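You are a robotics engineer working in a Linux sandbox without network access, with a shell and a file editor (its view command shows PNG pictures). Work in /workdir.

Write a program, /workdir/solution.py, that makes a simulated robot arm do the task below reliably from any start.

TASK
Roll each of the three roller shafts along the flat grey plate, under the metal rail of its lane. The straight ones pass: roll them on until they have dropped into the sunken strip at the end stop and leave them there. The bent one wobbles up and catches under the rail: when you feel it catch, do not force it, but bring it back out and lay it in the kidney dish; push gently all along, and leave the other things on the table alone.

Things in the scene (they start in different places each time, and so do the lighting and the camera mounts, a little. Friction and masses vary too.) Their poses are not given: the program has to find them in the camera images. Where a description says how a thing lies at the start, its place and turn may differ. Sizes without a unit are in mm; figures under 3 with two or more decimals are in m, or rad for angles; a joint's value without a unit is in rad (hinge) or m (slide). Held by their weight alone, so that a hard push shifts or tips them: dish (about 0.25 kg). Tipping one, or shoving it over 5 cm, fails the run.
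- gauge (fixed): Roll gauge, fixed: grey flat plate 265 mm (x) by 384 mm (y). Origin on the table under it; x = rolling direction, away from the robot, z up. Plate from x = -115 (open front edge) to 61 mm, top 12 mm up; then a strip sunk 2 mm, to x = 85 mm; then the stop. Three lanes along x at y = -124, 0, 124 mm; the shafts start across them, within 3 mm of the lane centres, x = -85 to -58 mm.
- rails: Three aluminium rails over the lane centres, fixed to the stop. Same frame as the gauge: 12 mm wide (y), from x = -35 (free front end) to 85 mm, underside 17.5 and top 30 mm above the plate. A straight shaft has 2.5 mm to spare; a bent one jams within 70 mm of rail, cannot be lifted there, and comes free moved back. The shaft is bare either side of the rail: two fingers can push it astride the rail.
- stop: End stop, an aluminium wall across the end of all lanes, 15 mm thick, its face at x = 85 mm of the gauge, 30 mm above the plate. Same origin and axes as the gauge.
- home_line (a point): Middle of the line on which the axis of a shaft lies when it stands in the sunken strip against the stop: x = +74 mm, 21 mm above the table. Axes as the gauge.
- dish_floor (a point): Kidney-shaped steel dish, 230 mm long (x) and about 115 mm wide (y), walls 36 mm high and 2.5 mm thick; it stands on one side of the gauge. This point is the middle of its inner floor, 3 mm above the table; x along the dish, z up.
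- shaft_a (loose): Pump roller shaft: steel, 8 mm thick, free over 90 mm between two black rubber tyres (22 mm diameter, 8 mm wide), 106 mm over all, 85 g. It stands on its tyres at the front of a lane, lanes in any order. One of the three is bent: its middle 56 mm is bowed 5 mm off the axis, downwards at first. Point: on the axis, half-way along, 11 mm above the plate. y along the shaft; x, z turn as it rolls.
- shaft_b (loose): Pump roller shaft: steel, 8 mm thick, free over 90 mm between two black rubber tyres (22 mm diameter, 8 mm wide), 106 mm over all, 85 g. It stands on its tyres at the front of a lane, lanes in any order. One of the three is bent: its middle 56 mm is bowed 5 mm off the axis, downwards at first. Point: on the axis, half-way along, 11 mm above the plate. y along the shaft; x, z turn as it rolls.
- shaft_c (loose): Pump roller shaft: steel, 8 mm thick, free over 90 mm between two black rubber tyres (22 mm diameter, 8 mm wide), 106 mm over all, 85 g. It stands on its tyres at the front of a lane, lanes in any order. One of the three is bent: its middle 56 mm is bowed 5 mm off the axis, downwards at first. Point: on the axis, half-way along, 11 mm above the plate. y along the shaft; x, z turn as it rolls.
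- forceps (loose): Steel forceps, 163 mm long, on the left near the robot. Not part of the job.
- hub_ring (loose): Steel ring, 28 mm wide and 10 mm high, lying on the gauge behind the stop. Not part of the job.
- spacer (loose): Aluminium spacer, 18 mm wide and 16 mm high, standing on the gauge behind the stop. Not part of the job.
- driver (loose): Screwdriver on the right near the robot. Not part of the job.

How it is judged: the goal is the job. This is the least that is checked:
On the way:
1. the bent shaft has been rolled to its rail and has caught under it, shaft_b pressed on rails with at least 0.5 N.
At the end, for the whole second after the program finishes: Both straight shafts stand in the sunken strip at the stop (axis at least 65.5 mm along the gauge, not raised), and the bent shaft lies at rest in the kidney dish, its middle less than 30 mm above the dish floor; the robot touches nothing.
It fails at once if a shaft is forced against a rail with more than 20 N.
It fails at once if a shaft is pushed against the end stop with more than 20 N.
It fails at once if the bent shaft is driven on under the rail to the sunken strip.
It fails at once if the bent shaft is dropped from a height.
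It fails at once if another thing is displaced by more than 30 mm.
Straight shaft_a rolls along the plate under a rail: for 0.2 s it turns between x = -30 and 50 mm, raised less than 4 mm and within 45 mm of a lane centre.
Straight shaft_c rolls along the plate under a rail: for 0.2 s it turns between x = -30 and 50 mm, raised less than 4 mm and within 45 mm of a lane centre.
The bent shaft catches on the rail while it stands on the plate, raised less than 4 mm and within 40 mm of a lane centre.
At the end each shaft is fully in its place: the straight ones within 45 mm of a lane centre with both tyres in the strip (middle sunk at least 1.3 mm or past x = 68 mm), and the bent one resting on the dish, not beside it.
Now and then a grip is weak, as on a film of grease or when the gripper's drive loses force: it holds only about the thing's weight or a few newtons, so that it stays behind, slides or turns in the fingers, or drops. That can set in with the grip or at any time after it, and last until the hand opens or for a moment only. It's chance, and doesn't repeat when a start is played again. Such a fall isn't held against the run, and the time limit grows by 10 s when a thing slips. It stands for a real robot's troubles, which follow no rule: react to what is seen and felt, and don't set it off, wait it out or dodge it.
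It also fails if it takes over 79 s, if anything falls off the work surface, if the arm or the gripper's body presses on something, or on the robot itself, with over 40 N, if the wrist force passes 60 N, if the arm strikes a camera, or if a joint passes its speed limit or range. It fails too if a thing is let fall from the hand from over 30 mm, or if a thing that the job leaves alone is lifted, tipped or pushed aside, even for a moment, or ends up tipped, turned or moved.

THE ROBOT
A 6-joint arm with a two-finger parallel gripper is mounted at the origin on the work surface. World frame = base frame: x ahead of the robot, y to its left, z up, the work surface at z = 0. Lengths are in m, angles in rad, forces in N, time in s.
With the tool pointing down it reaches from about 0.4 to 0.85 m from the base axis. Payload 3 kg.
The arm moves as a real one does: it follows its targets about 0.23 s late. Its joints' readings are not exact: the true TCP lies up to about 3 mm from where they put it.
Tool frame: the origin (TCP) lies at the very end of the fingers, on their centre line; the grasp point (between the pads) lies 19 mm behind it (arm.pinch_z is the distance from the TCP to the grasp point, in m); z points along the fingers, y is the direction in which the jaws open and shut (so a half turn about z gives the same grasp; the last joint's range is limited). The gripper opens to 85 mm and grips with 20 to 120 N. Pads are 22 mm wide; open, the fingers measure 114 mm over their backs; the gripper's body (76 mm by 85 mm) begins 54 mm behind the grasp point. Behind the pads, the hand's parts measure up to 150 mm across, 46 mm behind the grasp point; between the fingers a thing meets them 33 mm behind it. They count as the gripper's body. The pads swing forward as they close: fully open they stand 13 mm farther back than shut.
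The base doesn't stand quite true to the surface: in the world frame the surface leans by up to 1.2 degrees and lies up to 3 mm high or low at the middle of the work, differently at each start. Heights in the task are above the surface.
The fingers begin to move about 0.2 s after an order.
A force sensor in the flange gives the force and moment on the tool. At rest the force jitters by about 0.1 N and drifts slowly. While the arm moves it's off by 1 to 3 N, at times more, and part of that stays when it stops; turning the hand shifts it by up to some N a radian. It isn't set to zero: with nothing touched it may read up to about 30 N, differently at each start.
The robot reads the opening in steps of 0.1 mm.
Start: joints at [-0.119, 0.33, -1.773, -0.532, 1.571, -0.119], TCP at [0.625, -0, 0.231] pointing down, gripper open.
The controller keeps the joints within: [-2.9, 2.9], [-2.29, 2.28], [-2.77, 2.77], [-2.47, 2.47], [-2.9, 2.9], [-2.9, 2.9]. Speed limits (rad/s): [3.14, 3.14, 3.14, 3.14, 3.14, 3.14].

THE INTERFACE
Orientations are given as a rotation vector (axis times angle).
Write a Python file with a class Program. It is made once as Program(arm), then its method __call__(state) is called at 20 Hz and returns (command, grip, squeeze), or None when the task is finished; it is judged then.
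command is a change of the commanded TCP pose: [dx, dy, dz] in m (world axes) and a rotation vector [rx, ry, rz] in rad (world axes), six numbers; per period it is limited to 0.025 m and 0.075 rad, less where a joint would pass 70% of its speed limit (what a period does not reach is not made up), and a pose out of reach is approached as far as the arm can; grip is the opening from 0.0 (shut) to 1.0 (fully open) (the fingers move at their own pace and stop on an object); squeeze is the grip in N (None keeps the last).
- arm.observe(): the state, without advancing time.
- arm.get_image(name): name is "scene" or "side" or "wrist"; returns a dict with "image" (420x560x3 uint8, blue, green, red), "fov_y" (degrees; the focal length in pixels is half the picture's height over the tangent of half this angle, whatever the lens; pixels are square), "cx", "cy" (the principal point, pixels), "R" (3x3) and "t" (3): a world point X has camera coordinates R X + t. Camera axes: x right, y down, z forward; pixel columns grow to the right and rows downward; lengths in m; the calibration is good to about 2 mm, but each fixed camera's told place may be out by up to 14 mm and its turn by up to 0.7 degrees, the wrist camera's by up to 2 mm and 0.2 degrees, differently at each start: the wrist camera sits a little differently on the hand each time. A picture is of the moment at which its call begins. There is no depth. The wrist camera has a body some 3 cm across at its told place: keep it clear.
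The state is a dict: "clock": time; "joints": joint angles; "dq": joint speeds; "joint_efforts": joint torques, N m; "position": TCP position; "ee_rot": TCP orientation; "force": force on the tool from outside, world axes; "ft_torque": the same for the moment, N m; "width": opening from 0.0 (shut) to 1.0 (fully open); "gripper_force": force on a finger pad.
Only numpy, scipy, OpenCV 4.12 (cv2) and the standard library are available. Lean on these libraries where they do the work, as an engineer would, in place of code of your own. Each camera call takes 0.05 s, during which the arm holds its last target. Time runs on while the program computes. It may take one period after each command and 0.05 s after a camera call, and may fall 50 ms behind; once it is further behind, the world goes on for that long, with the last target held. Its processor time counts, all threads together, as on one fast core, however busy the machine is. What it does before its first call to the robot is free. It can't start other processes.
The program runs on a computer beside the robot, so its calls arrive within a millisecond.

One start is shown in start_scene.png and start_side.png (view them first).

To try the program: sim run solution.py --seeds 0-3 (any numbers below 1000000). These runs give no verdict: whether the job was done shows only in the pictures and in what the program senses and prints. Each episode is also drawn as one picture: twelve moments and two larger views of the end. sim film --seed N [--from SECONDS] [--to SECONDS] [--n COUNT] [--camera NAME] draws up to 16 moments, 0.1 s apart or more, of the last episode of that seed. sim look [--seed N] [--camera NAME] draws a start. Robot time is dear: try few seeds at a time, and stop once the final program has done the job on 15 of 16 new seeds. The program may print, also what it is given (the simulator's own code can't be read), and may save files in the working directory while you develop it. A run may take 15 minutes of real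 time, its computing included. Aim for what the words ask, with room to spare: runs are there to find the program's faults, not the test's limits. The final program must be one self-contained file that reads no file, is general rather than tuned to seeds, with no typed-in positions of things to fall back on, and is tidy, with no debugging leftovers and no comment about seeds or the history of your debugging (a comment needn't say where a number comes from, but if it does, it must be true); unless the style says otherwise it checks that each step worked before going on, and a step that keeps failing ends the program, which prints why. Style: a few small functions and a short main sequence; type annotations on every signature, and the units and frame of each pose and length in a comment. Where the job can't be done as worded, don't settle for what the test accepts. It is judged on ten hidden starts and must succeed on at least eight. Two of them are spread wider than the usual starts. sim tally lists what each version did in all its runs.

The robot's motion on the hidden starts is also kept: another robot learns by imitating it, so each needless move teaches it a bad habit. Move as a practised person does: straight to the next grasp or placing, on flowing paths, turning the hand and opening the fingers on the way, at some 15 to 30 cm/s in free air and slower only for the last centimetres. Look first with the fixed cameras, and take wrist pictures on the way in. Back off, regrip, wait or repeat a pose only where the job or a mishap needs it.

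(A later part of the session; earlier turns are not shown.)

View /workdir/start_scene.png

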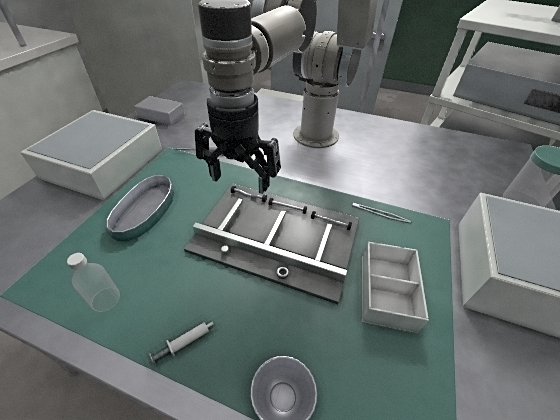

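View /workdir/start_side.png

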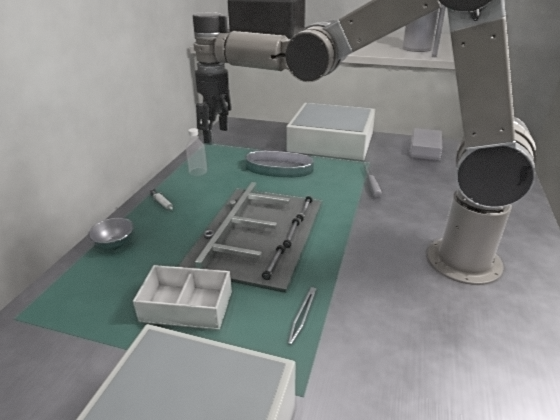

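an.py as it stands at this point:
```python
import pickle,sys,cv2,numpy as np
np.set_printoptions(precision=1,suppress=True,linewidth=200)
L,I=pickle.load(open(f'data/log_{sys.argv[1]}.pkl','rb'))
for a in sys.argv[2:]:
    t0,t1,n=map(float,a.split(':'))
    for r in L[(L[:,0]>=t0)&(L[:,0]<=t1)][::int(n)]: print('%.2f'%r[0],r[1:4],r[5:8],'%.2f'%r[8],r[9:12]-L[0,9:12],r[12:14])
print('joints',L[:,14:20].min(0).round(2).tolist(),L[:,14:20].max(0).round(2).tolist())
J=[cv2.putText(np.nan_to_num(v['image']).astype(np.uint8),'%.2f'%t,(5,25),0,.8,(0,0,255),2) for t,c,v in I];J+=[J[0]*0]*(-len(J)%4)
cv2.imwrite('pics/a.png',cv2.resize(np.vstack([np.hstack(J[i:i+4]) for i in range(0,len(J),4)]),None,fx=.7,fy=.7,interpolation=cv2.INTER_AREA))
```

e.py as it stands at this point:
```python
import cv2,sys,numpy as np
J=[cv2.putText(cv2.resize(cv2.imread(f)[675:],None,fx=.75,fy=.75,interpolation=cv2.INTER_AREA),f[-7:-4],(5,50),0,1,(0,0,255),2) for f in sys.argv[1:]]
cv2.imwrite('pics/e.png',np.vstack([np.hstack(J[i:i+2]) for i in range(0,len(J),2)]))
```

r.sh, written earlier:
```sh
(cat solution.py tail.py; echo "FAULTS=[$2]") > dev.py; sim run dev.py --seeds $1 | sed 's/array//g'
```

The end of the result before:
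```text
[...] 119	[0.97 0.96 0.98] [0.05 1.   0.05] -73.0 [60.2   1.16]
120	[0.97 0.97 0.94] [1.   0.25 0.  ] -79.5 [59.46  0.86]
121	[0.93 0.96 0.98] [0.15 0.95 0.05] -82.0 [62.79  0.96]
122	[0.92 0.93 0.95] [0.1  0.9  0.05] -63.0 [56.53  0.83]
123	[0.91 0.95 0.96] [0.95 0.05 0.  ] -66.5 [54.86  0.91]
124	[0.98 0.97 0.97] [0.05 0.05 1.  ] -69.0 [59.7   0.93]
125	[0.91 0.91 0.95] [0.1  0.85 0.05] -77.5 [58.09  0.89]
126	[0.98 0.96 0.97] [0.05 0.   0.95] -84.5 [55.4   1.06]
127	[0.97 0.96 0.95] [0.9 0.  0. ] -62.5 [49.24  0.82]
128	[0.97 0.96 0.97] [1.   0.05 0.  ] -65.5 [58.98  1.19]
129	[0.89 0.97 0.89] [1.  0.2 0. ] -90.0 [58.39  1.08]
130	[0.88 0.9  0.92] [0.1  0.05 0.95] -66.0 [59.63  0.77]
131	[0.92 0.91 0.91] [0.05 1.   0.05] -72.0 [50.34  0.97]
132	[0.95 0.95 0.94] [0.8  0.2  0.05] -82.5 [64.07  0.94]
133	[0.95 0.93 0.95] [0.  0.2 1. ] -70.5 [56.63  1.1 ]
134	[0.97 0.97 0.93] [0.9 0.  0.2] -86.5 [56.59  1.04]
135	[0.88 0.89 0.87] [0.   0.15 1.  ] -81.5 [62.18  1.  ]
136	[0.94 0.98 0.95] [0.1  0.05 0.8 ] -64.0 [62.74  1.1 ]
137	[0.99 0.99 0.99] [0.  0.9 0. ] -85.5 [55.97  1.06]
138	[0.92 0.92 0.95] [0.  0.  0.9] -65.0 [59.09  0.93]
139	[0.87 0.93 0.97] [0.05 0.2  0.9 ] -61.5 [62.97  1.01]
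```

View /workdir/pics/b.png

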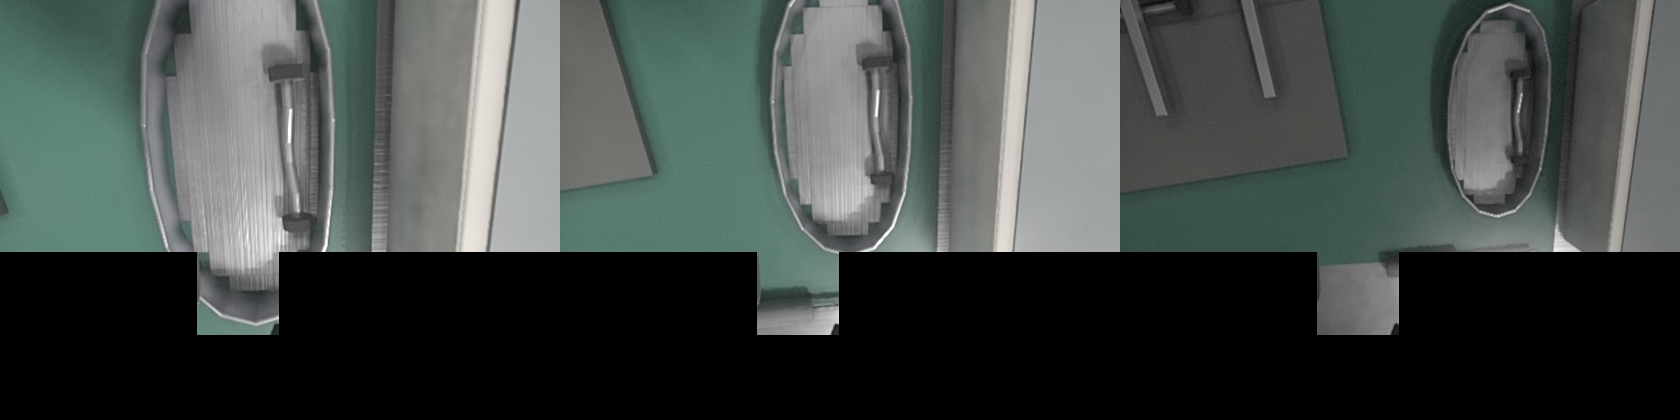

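```bash
cd /workdir; sed -i '/on a glaring floor/d' solution.py; sh r.sh 6 | tee o.txt | grep -vE "fit_gauge|bentness"; t=$(grep "pick True" o.txt | head -1| awk '{print $1}'); python3 an.py $(grep "  log" o.txt | awk '{print $2}') $(python3 -c "print(f'{$t-.2}:{$t+1.4}:2')")
```

```text
seed 6: ran (28.59 s, 0.19 s of it while the program computed)
  peaks (forces smoothed over 0.04 s; joint_speed as a share of its limit): {'wrist_N': 6.47, 'joint_speed': 0.45}
  printed:
    0.00 find_dish Dish(middle=([  42.5, -305.5]), yaw=0.05235987755982989, likeness=1.169581413269043) 
    1.94 find_in_lane (([-56.5 , 125.33,  23.  ]), ([-0.03,  1.  ,  0.  ]), 0.99) 
    4.49 feel False [ 51.69 123.97  18.56  -0.  ]
    4.94 find_in_lane (([ 73., 126.,  23.]), ([-0.,  1.,  0.]), 0.99) 
    6.09 find_in_lane (([-67.5,  -2. ,  23. ]), ([0.01, 1.  , 0.  ]), 0.99) 
    8.69 feel False [51.62 -0.19 18.55 -0.  ]
    9.14 find_in_lane (([73.5 , -5.33, 23.  ]), ([-0.,  1.,  0.]), 0.99) 
    10.34 find_in_lane (([ -85.  , -120.33,   23.  ]), ([-0.05,  1.  ,  0.  ]), 0.98) 
    17.89 feel True [  -4.39 -124.09   18.5    -0.  ]
    The shaft of the lane at y = -124 mm caught at x = 10 mm.
    19.74 find_in_lane (([   9.5, -116. ,   23. ]), ([-0.,  1.,  0.]), 0.99) 
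    19.89 find_in_lane (([   9.5, -117. ,   23. ]), ([-0.,  1.,  0.]), 0.99) 
    19.89 choose_grasp (([  9.5 , -97.  ,  16.5 ,  -1.57]), 20.0) 
    20.84 feel False [ -7.04 -96.83  24.56  -1.57]
    21.44 pick True 
    24.79 carry True 
    25.79 feel True [  23.16 -302.11    8.49    0.05]
    26.94 find_loose (([  40.16, -300.39,   14.  ]), ([1.  , 0.09, 0.  ]), 0.94) 
    27.14 find_loose (([  39.93, -300.71,   14.  ]), ([1.  , 0.08, 0.  ]), 0.94) 
    Done: two shafts stand in the strip and the bent one lies in the dish.
    log 529_-23
seed 6 drawn, picture: /workdir/pics/film_77_6.png
1 run
21.24 [ -7.5 -97.   16.7] [ -7.2 -96.8  17.4] -1.57 [ 1.4 -3.9  0.1] [29.9  0. ]
21.34 [ -7.5 -97.   16.7] [ -7.2 -97.1  17.4] -1.57 [ 1.2 -4.1  0.6] [14.9  0. ]
21.44 [ -7.5 -97.   17.6] [ -7.3 -97.1  17.4] -1.57 [ 0.6 -4.2  2.4] [ 6.4 27.5]
21.54 [ -8.7 -97.   20.6] [ -7.2 -97.1  17.4] -1.57 [ 0.3 -4.1  2.3] [ 6.4 27.5]
21.64 [-15.2 -97.   20.7] [ -7.2 -97.1  17.4] -1.57 [ 0.3 -4.1  2.5] [ 6.4 27.5]
21.74 [-22.1 -97.   20.7] [ -9.  -96.4  17.3] -1.57 [ 2.2 -5.   3.4] [ 6.4 27.6]
21.84 [-29.  -97.   20.7] [-13.8 -94.7  17.3] -1.57 [ 2.6 -4.1  0.5] [ 6.4 27.5]
21.94 [-35.9 -97.   20.7] [-18.9 -93.2  18.5] -1.57 [ 2.3 -2.4 -0.6] [ 6.4 27.3]
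22.04 [-42.8 -97.   20.7] [-24.7 -93.9  19.7] -1.57 [ 0.9 -3.4 -1.3] [ 6.4 27.3]
22.14 [-49.7 -97.   21.2] [-31.2 -95.1  20.4] -1.57 [ 2.1 -4.3 -0.8] [ 6.4 27.3]
22.24 [-56.9 -97.   26.7] [-37.9 -95.9  20.8] -1.57 [ 1.2 -3.8 -0.6] [ 6.4 27.3]
22.34 [-58. -97.  40.] [-44.8 -96.4  21.7] -1.57 [ 0.8 -4.1 -1. ] [ 6.4 27.3]
22.44 [-58.  -97.   60.1] [-50.7 -97.2  26.4] -1.57 [ 0.1 -3.6 -2.9] [ 6.4 27.3]
22.54 [-57.4 -98.6  83.9] [-52.7 -98.   37.6] -1.57 [ 0.3 -3.4 -1.7] [ 6.4 27.3]
22.64 [ -54.7 -105.4   99.4] [-54.3 -98.2  52.7] -1.57 [ 1.6 -3.2 -2. ] [ 6.4 27.3]
22.74 [ -49.8 -117.9  105. ] [-57.3 -98.4  69.2] -1.56 [ 1.1 -2.7 -1.6] [ 6.4 27.3]
joints [-0.69, 0.29, -2.58, -1.62, 1.56, -0.71] [0.05, 0.81, -1.77, -0.52, 1.57, 1.23]
```

```bash
cd /workdir; sim run solution.py --seeds 300-307 | tee f1.txt | grep -v drawn; [ $(grep -c Done f1.txt) -ge 7 ] && sim run solution.py --seeds 308-315 | tee f2.txt | grep -v drawn; python3 e.py pics/film_*_30[0-7].png; cp pics/e.png pics/e1.png; python3 e.py pics/film_*_30[89].png pics/film_*_31[0-5].png
```

View /workdir/pics/e1.png

View /workdir/pics/e.png

```text
seed 300: ran (25.83 s, 0.13 s of it while the program computed)
  peaks (forces smoothed over 0.04 s; joint_speed as a share of its limit): {'wrist_N': 8.45, 'joint_speed': 0.45}
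  printed:
    The shaft of the lane at y = 124 mm caught at x = -30 mm.
    Done: two shafts stand in the strip and the bent one lies in the dish.
seed 301: ran (43.25 s, 0.15 s of it while the program computed)
  peaks (forces smoothed over 0.04 s; joint_speed as a share of its limit): {'wrist_N': 23.01, 'joint_speed': 0.44}
  printed:
    The shaft of the lane at y = 0 mm caught at x = 10 mm.
    Stopped at 41.9 s: the bent shaft is not in the dish after 4 tries
seed 302: ran (25.78 s, 0.13 s of it while the program computed)
  peaks (forces smoothed over 0.04 s; joint_speed as a share of its limit): {'wrist_N': 7.81, 'joint_speed': 0.44}
  printed:
    The shaft of the lane at y = 0 mm caught at x = -31 mm.
    Done: two shafts stand in the strip and the bent one lies in the dish.
seed 303: ran (23.68 s, 0.13 s of it while the program computed)
  peaks (forces smoothed over 0.04 s; joint_speed as a share of its limit): {'wrist_N': 7.39, 'joint_speed': 0.44}
  printed:
    The shaft of the lane at y = 0 mm caught at x = -40 mm.
    Done: two shafts stand in the strip and the bent one lies in the dish.
seed 304: ran (24.45 s, 0.15 s of it while the program computed)
  peaks (forces smoothed over 0.04 s; joint_speed as a share of its limit): {'wrist_N': 7.56, 'joint_speed': 0.44}
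  printed:
    The shaft of the lane at y = 124 mm caught at x = -41 mm.
    Done: two shafts stand in the strip and the bent one lies in the dish.
seed 305: ran (24.81 s, 0.16 s of it while the program computed)
  peaks (forces smoothed over 0.04 s; joint_speed as a share of its limit): {'wrist_N': 9.57, 'joint_speed': 0.44}
  printed:
    The shaft of the lane at y = 0 mm caught at x = -40 mm.
    Done: two shafts stand in the strip and the bent one lies in the dish.
seed 306: ran (24.41 s, 0.16 s of it while the program computed)
  peaks (forces smoothed over 0.04 s; joint_speed as a share of its limit): {'wrist_N': 6.29, 'joint_speed': 0.44}
  printed:
    The shaft of the lane at y = -124 mm caught at x = -36 mm.
    Done: two shafts stand in the strip and the bent one lies in the dish.
seed 307: ran (24.29 s, 0.14 s of it while the program computed)
  peaks (forces smoothed over 0.04 s; joint_speed as a share of its limit): {'wrist_N': 5.99, 'joint_speed': 0.45}
  printed:
    The shaft of the lane at y = 124 mm caught at x = -41 mm.
    Done: two shafts stand in the strip and the bent one lies in the dish.
8 run
seed 308: ran (25.11 s, 0.16 s of it while the program computed)
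  peaks (forces smoothed over 0.04 s; joint_speed as a share of its limit): {'wrist_N': 7.73, 'joint_speed': 0.44}
  printed:
    The shaft of the lane at y = 0 mm caught at x = -33 mm.
    Done: two shafts stand in the strip and the bent one lies in the dish.
seed 309: ran (24.58 s, 0.18 s of it while the program computed)
  peaks (forces smoothed over 0.04 s; joint_speed as a share of its limit): {'wrist_N': 8.77, 'joint_speed': 0.44}
  printed:
    The shaft of the lane at y = 0 mm caught at x = -33 mm.
    Done: two shafts stand in the strip and the bent one lies in the dish.
seed 310: ran (23.62 s, 0.17 s of it while the program computed)
  peaks (forces smoothed over 0.04 s; joint_speed as a share of its limit): {'wrist_N': 8.44, 'joint_speed': 0.45}
  printed:
    The shaft of the lane at y = 124 mm caught at x = -39 mm.
    Done: two shafts stand in the strip and the bent one lies in the dish.
seed 311: ran (25.67 s, 0.17 s of it while the program computed)
  peaks (forces smoothed over 0.04 s; joint_speed as a share of its limit): {'wrist_N': 10.19, 'joint_speed': 0.44}
  printed:
    The shaft of the lane at y = 0 mm caught at x = -39 mm.
    Done: two shafts stand in the strip and the bent one lies in the dish.
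seed 312: ran (24.32 s, 0.17 s of it while the program computed)
  peaks (forces smoothed over 0.04 s; joint_speed as a share of its limit): {'wrist_N': 8.98, 'joint_speed': 0.44}
  printed:
    The shaft of the lane at y = 0 mm caught at x = -33 mm.
    Done: two shafts stand in the strip and the bent one lies in the dish.
seed 313: ran (33.73 s, 0.13 s of it while the program computed)
  peaks (forces smoothed over 0.04 s; joint_speed as a share of its limit): {'wrist_N': 6.56, 'joint_speed': 0.44}
  printed:
    The shaft of the lane at y = 0 mm caught at x = 9 mm.
    Done: two shafts stand in the strip and the bent one lies in the dish.
seed 314: ran (23.8 s, 0.15 s of it while the program computed)
  peaks (forces smoothed over 0.04 s; joint_speed as a share of its limit): {'wrist_N': 7.77, 'joint_speed': 0.44}
  printed:
    The shaft of the lane at y = -124 mm caught at x = -36 mm.
    Done: two shafts stand in the strip and the bent one lies in the dish.
seed 315: ran (24.81 s, 0.21 s of it while the program computed)
  peaks (forces smoothed over 0.04 s; joint_speed as a share of its limit): {'wrist_N': 7.27, 'joint_speed': 0.44}
  printed:
    The shaft of the lane at y = 124 mm caught at x = -31 mm.
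    Done: two shafts stand in the strip and the bent one lies in the dish.
8 run
```

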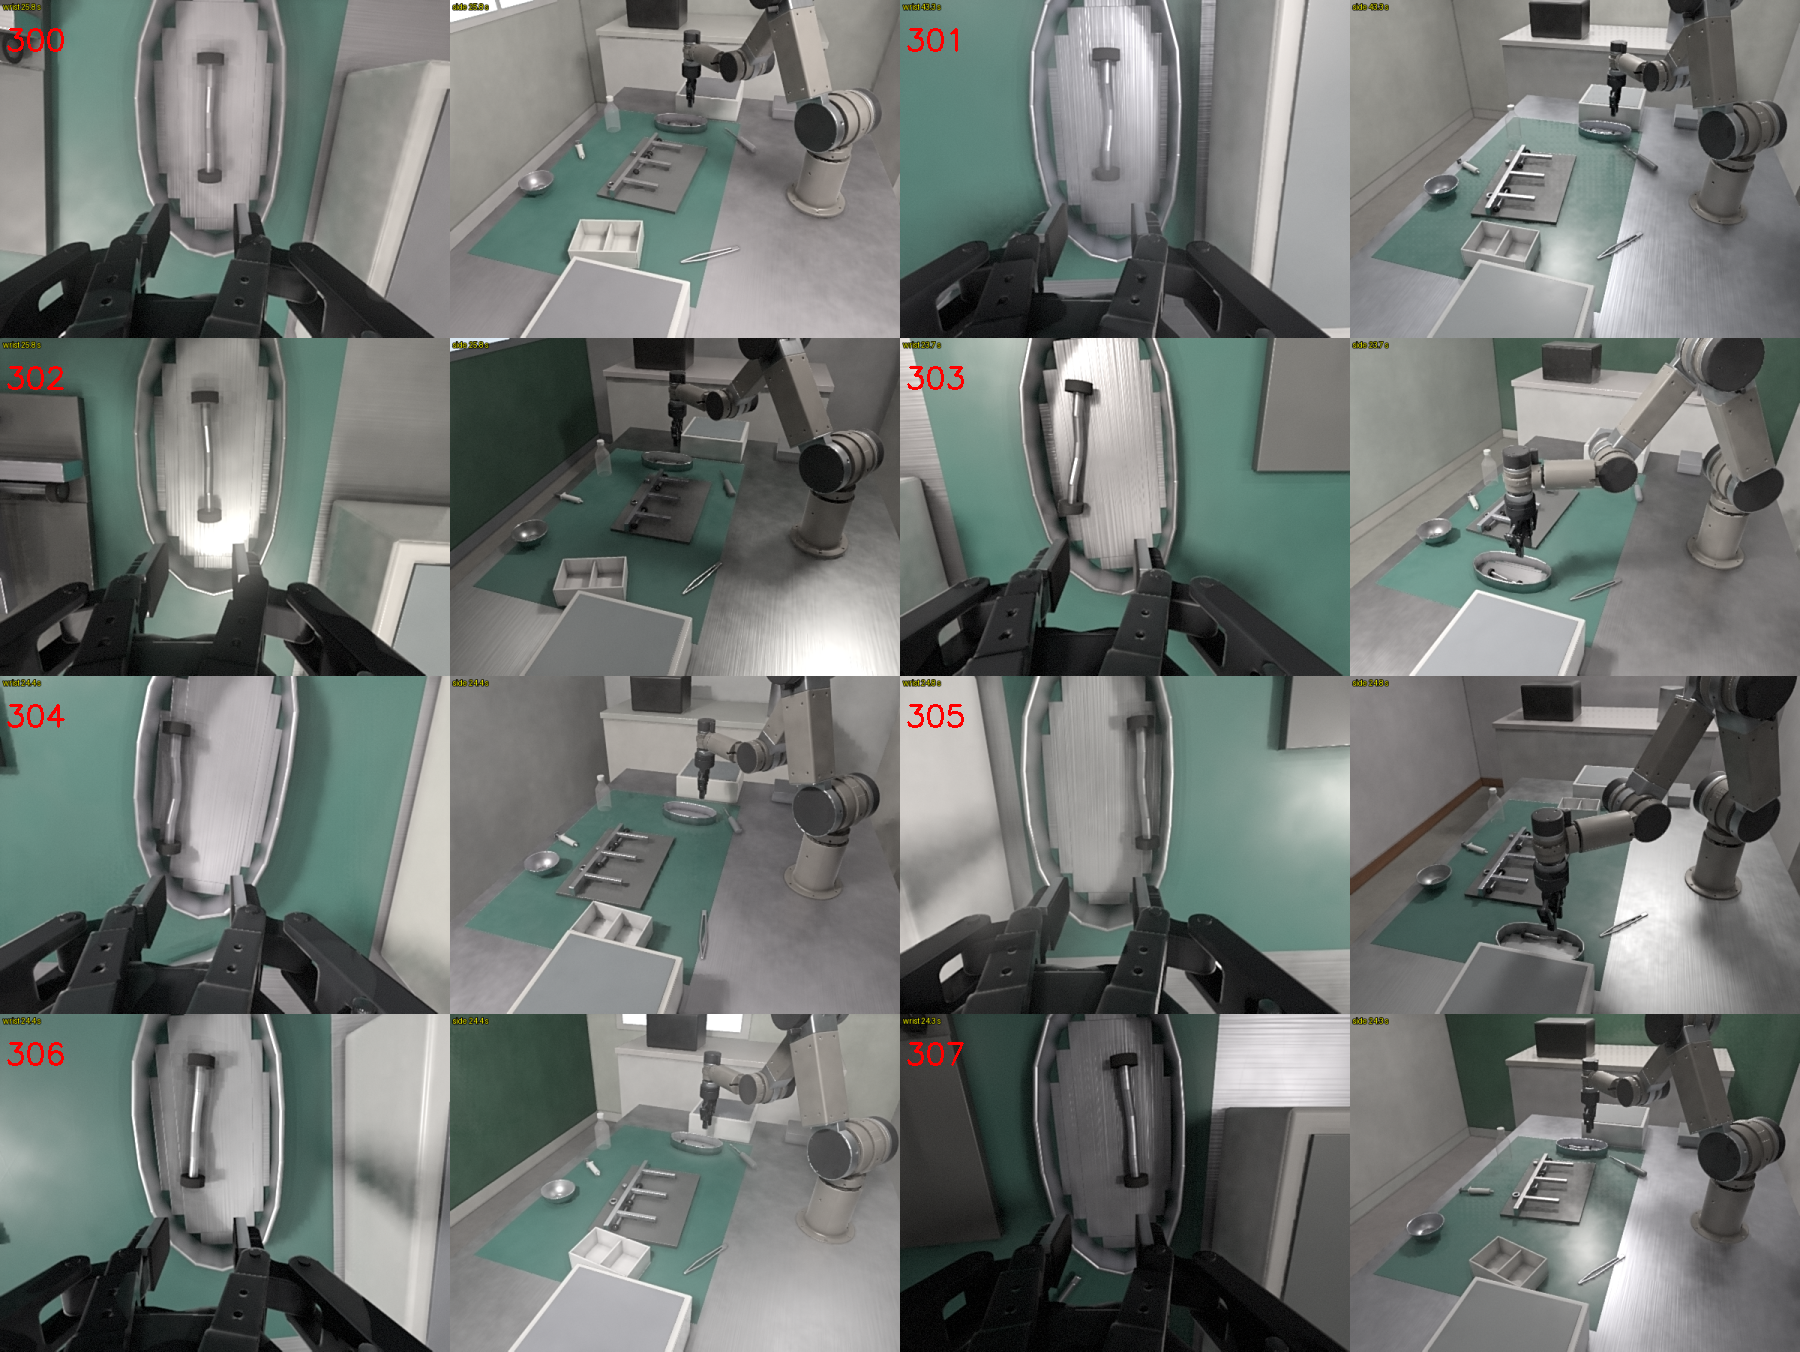

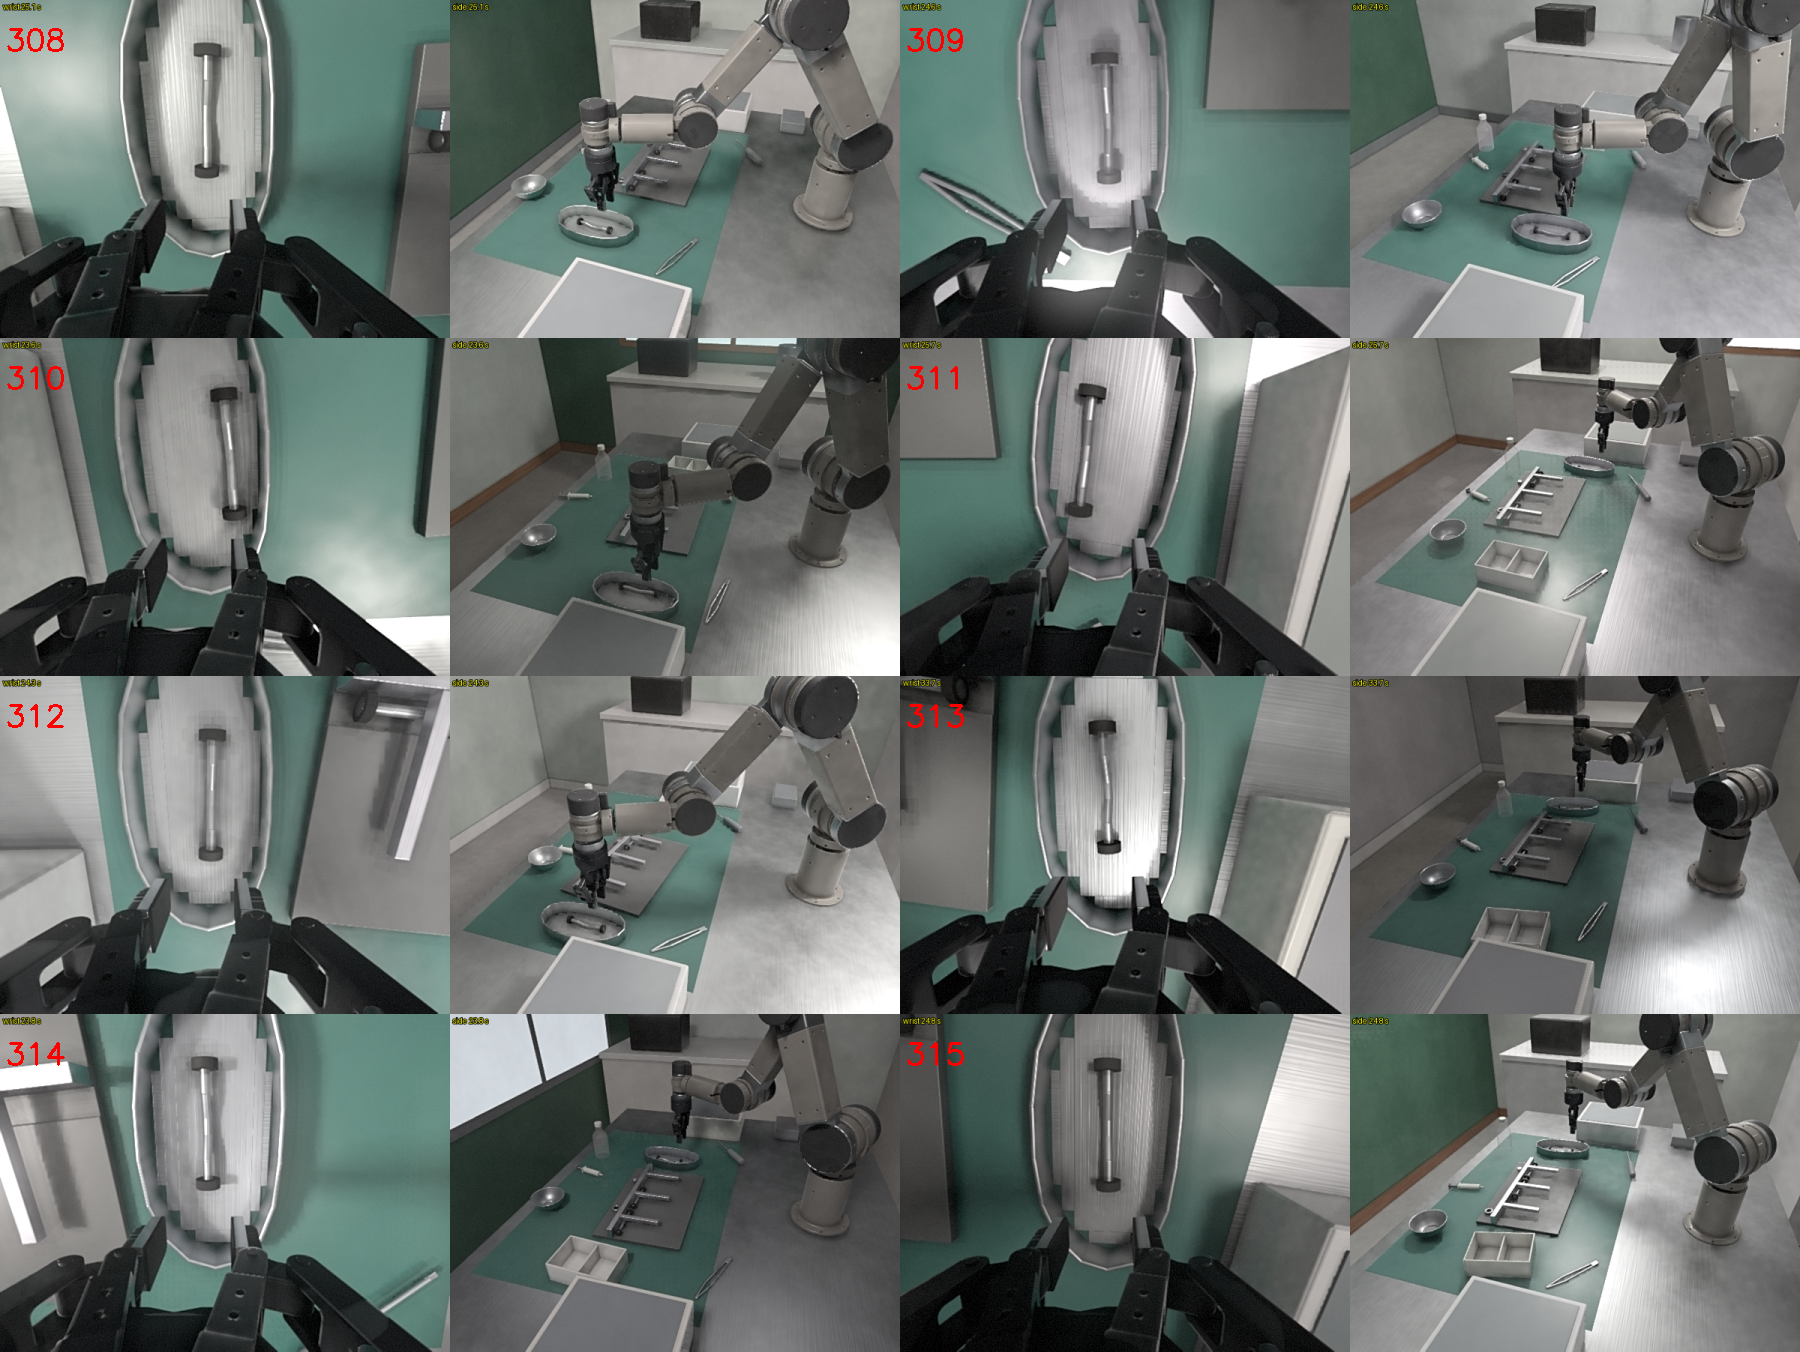

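```bash
cd /workdir; a=$(sim film --seed 301 --from 21 --to 42 --n 16 --camera wrist | awk '{print $2}'); b=$(sim film --seed 313 --from 19.5 --to 32 --n 16 --camera wrist| awk '{print $2}'); cp $a pics/a.png; cp $b pics/b.png
```

View /workdir/pics/a.png

View /workdir/pics/b.png

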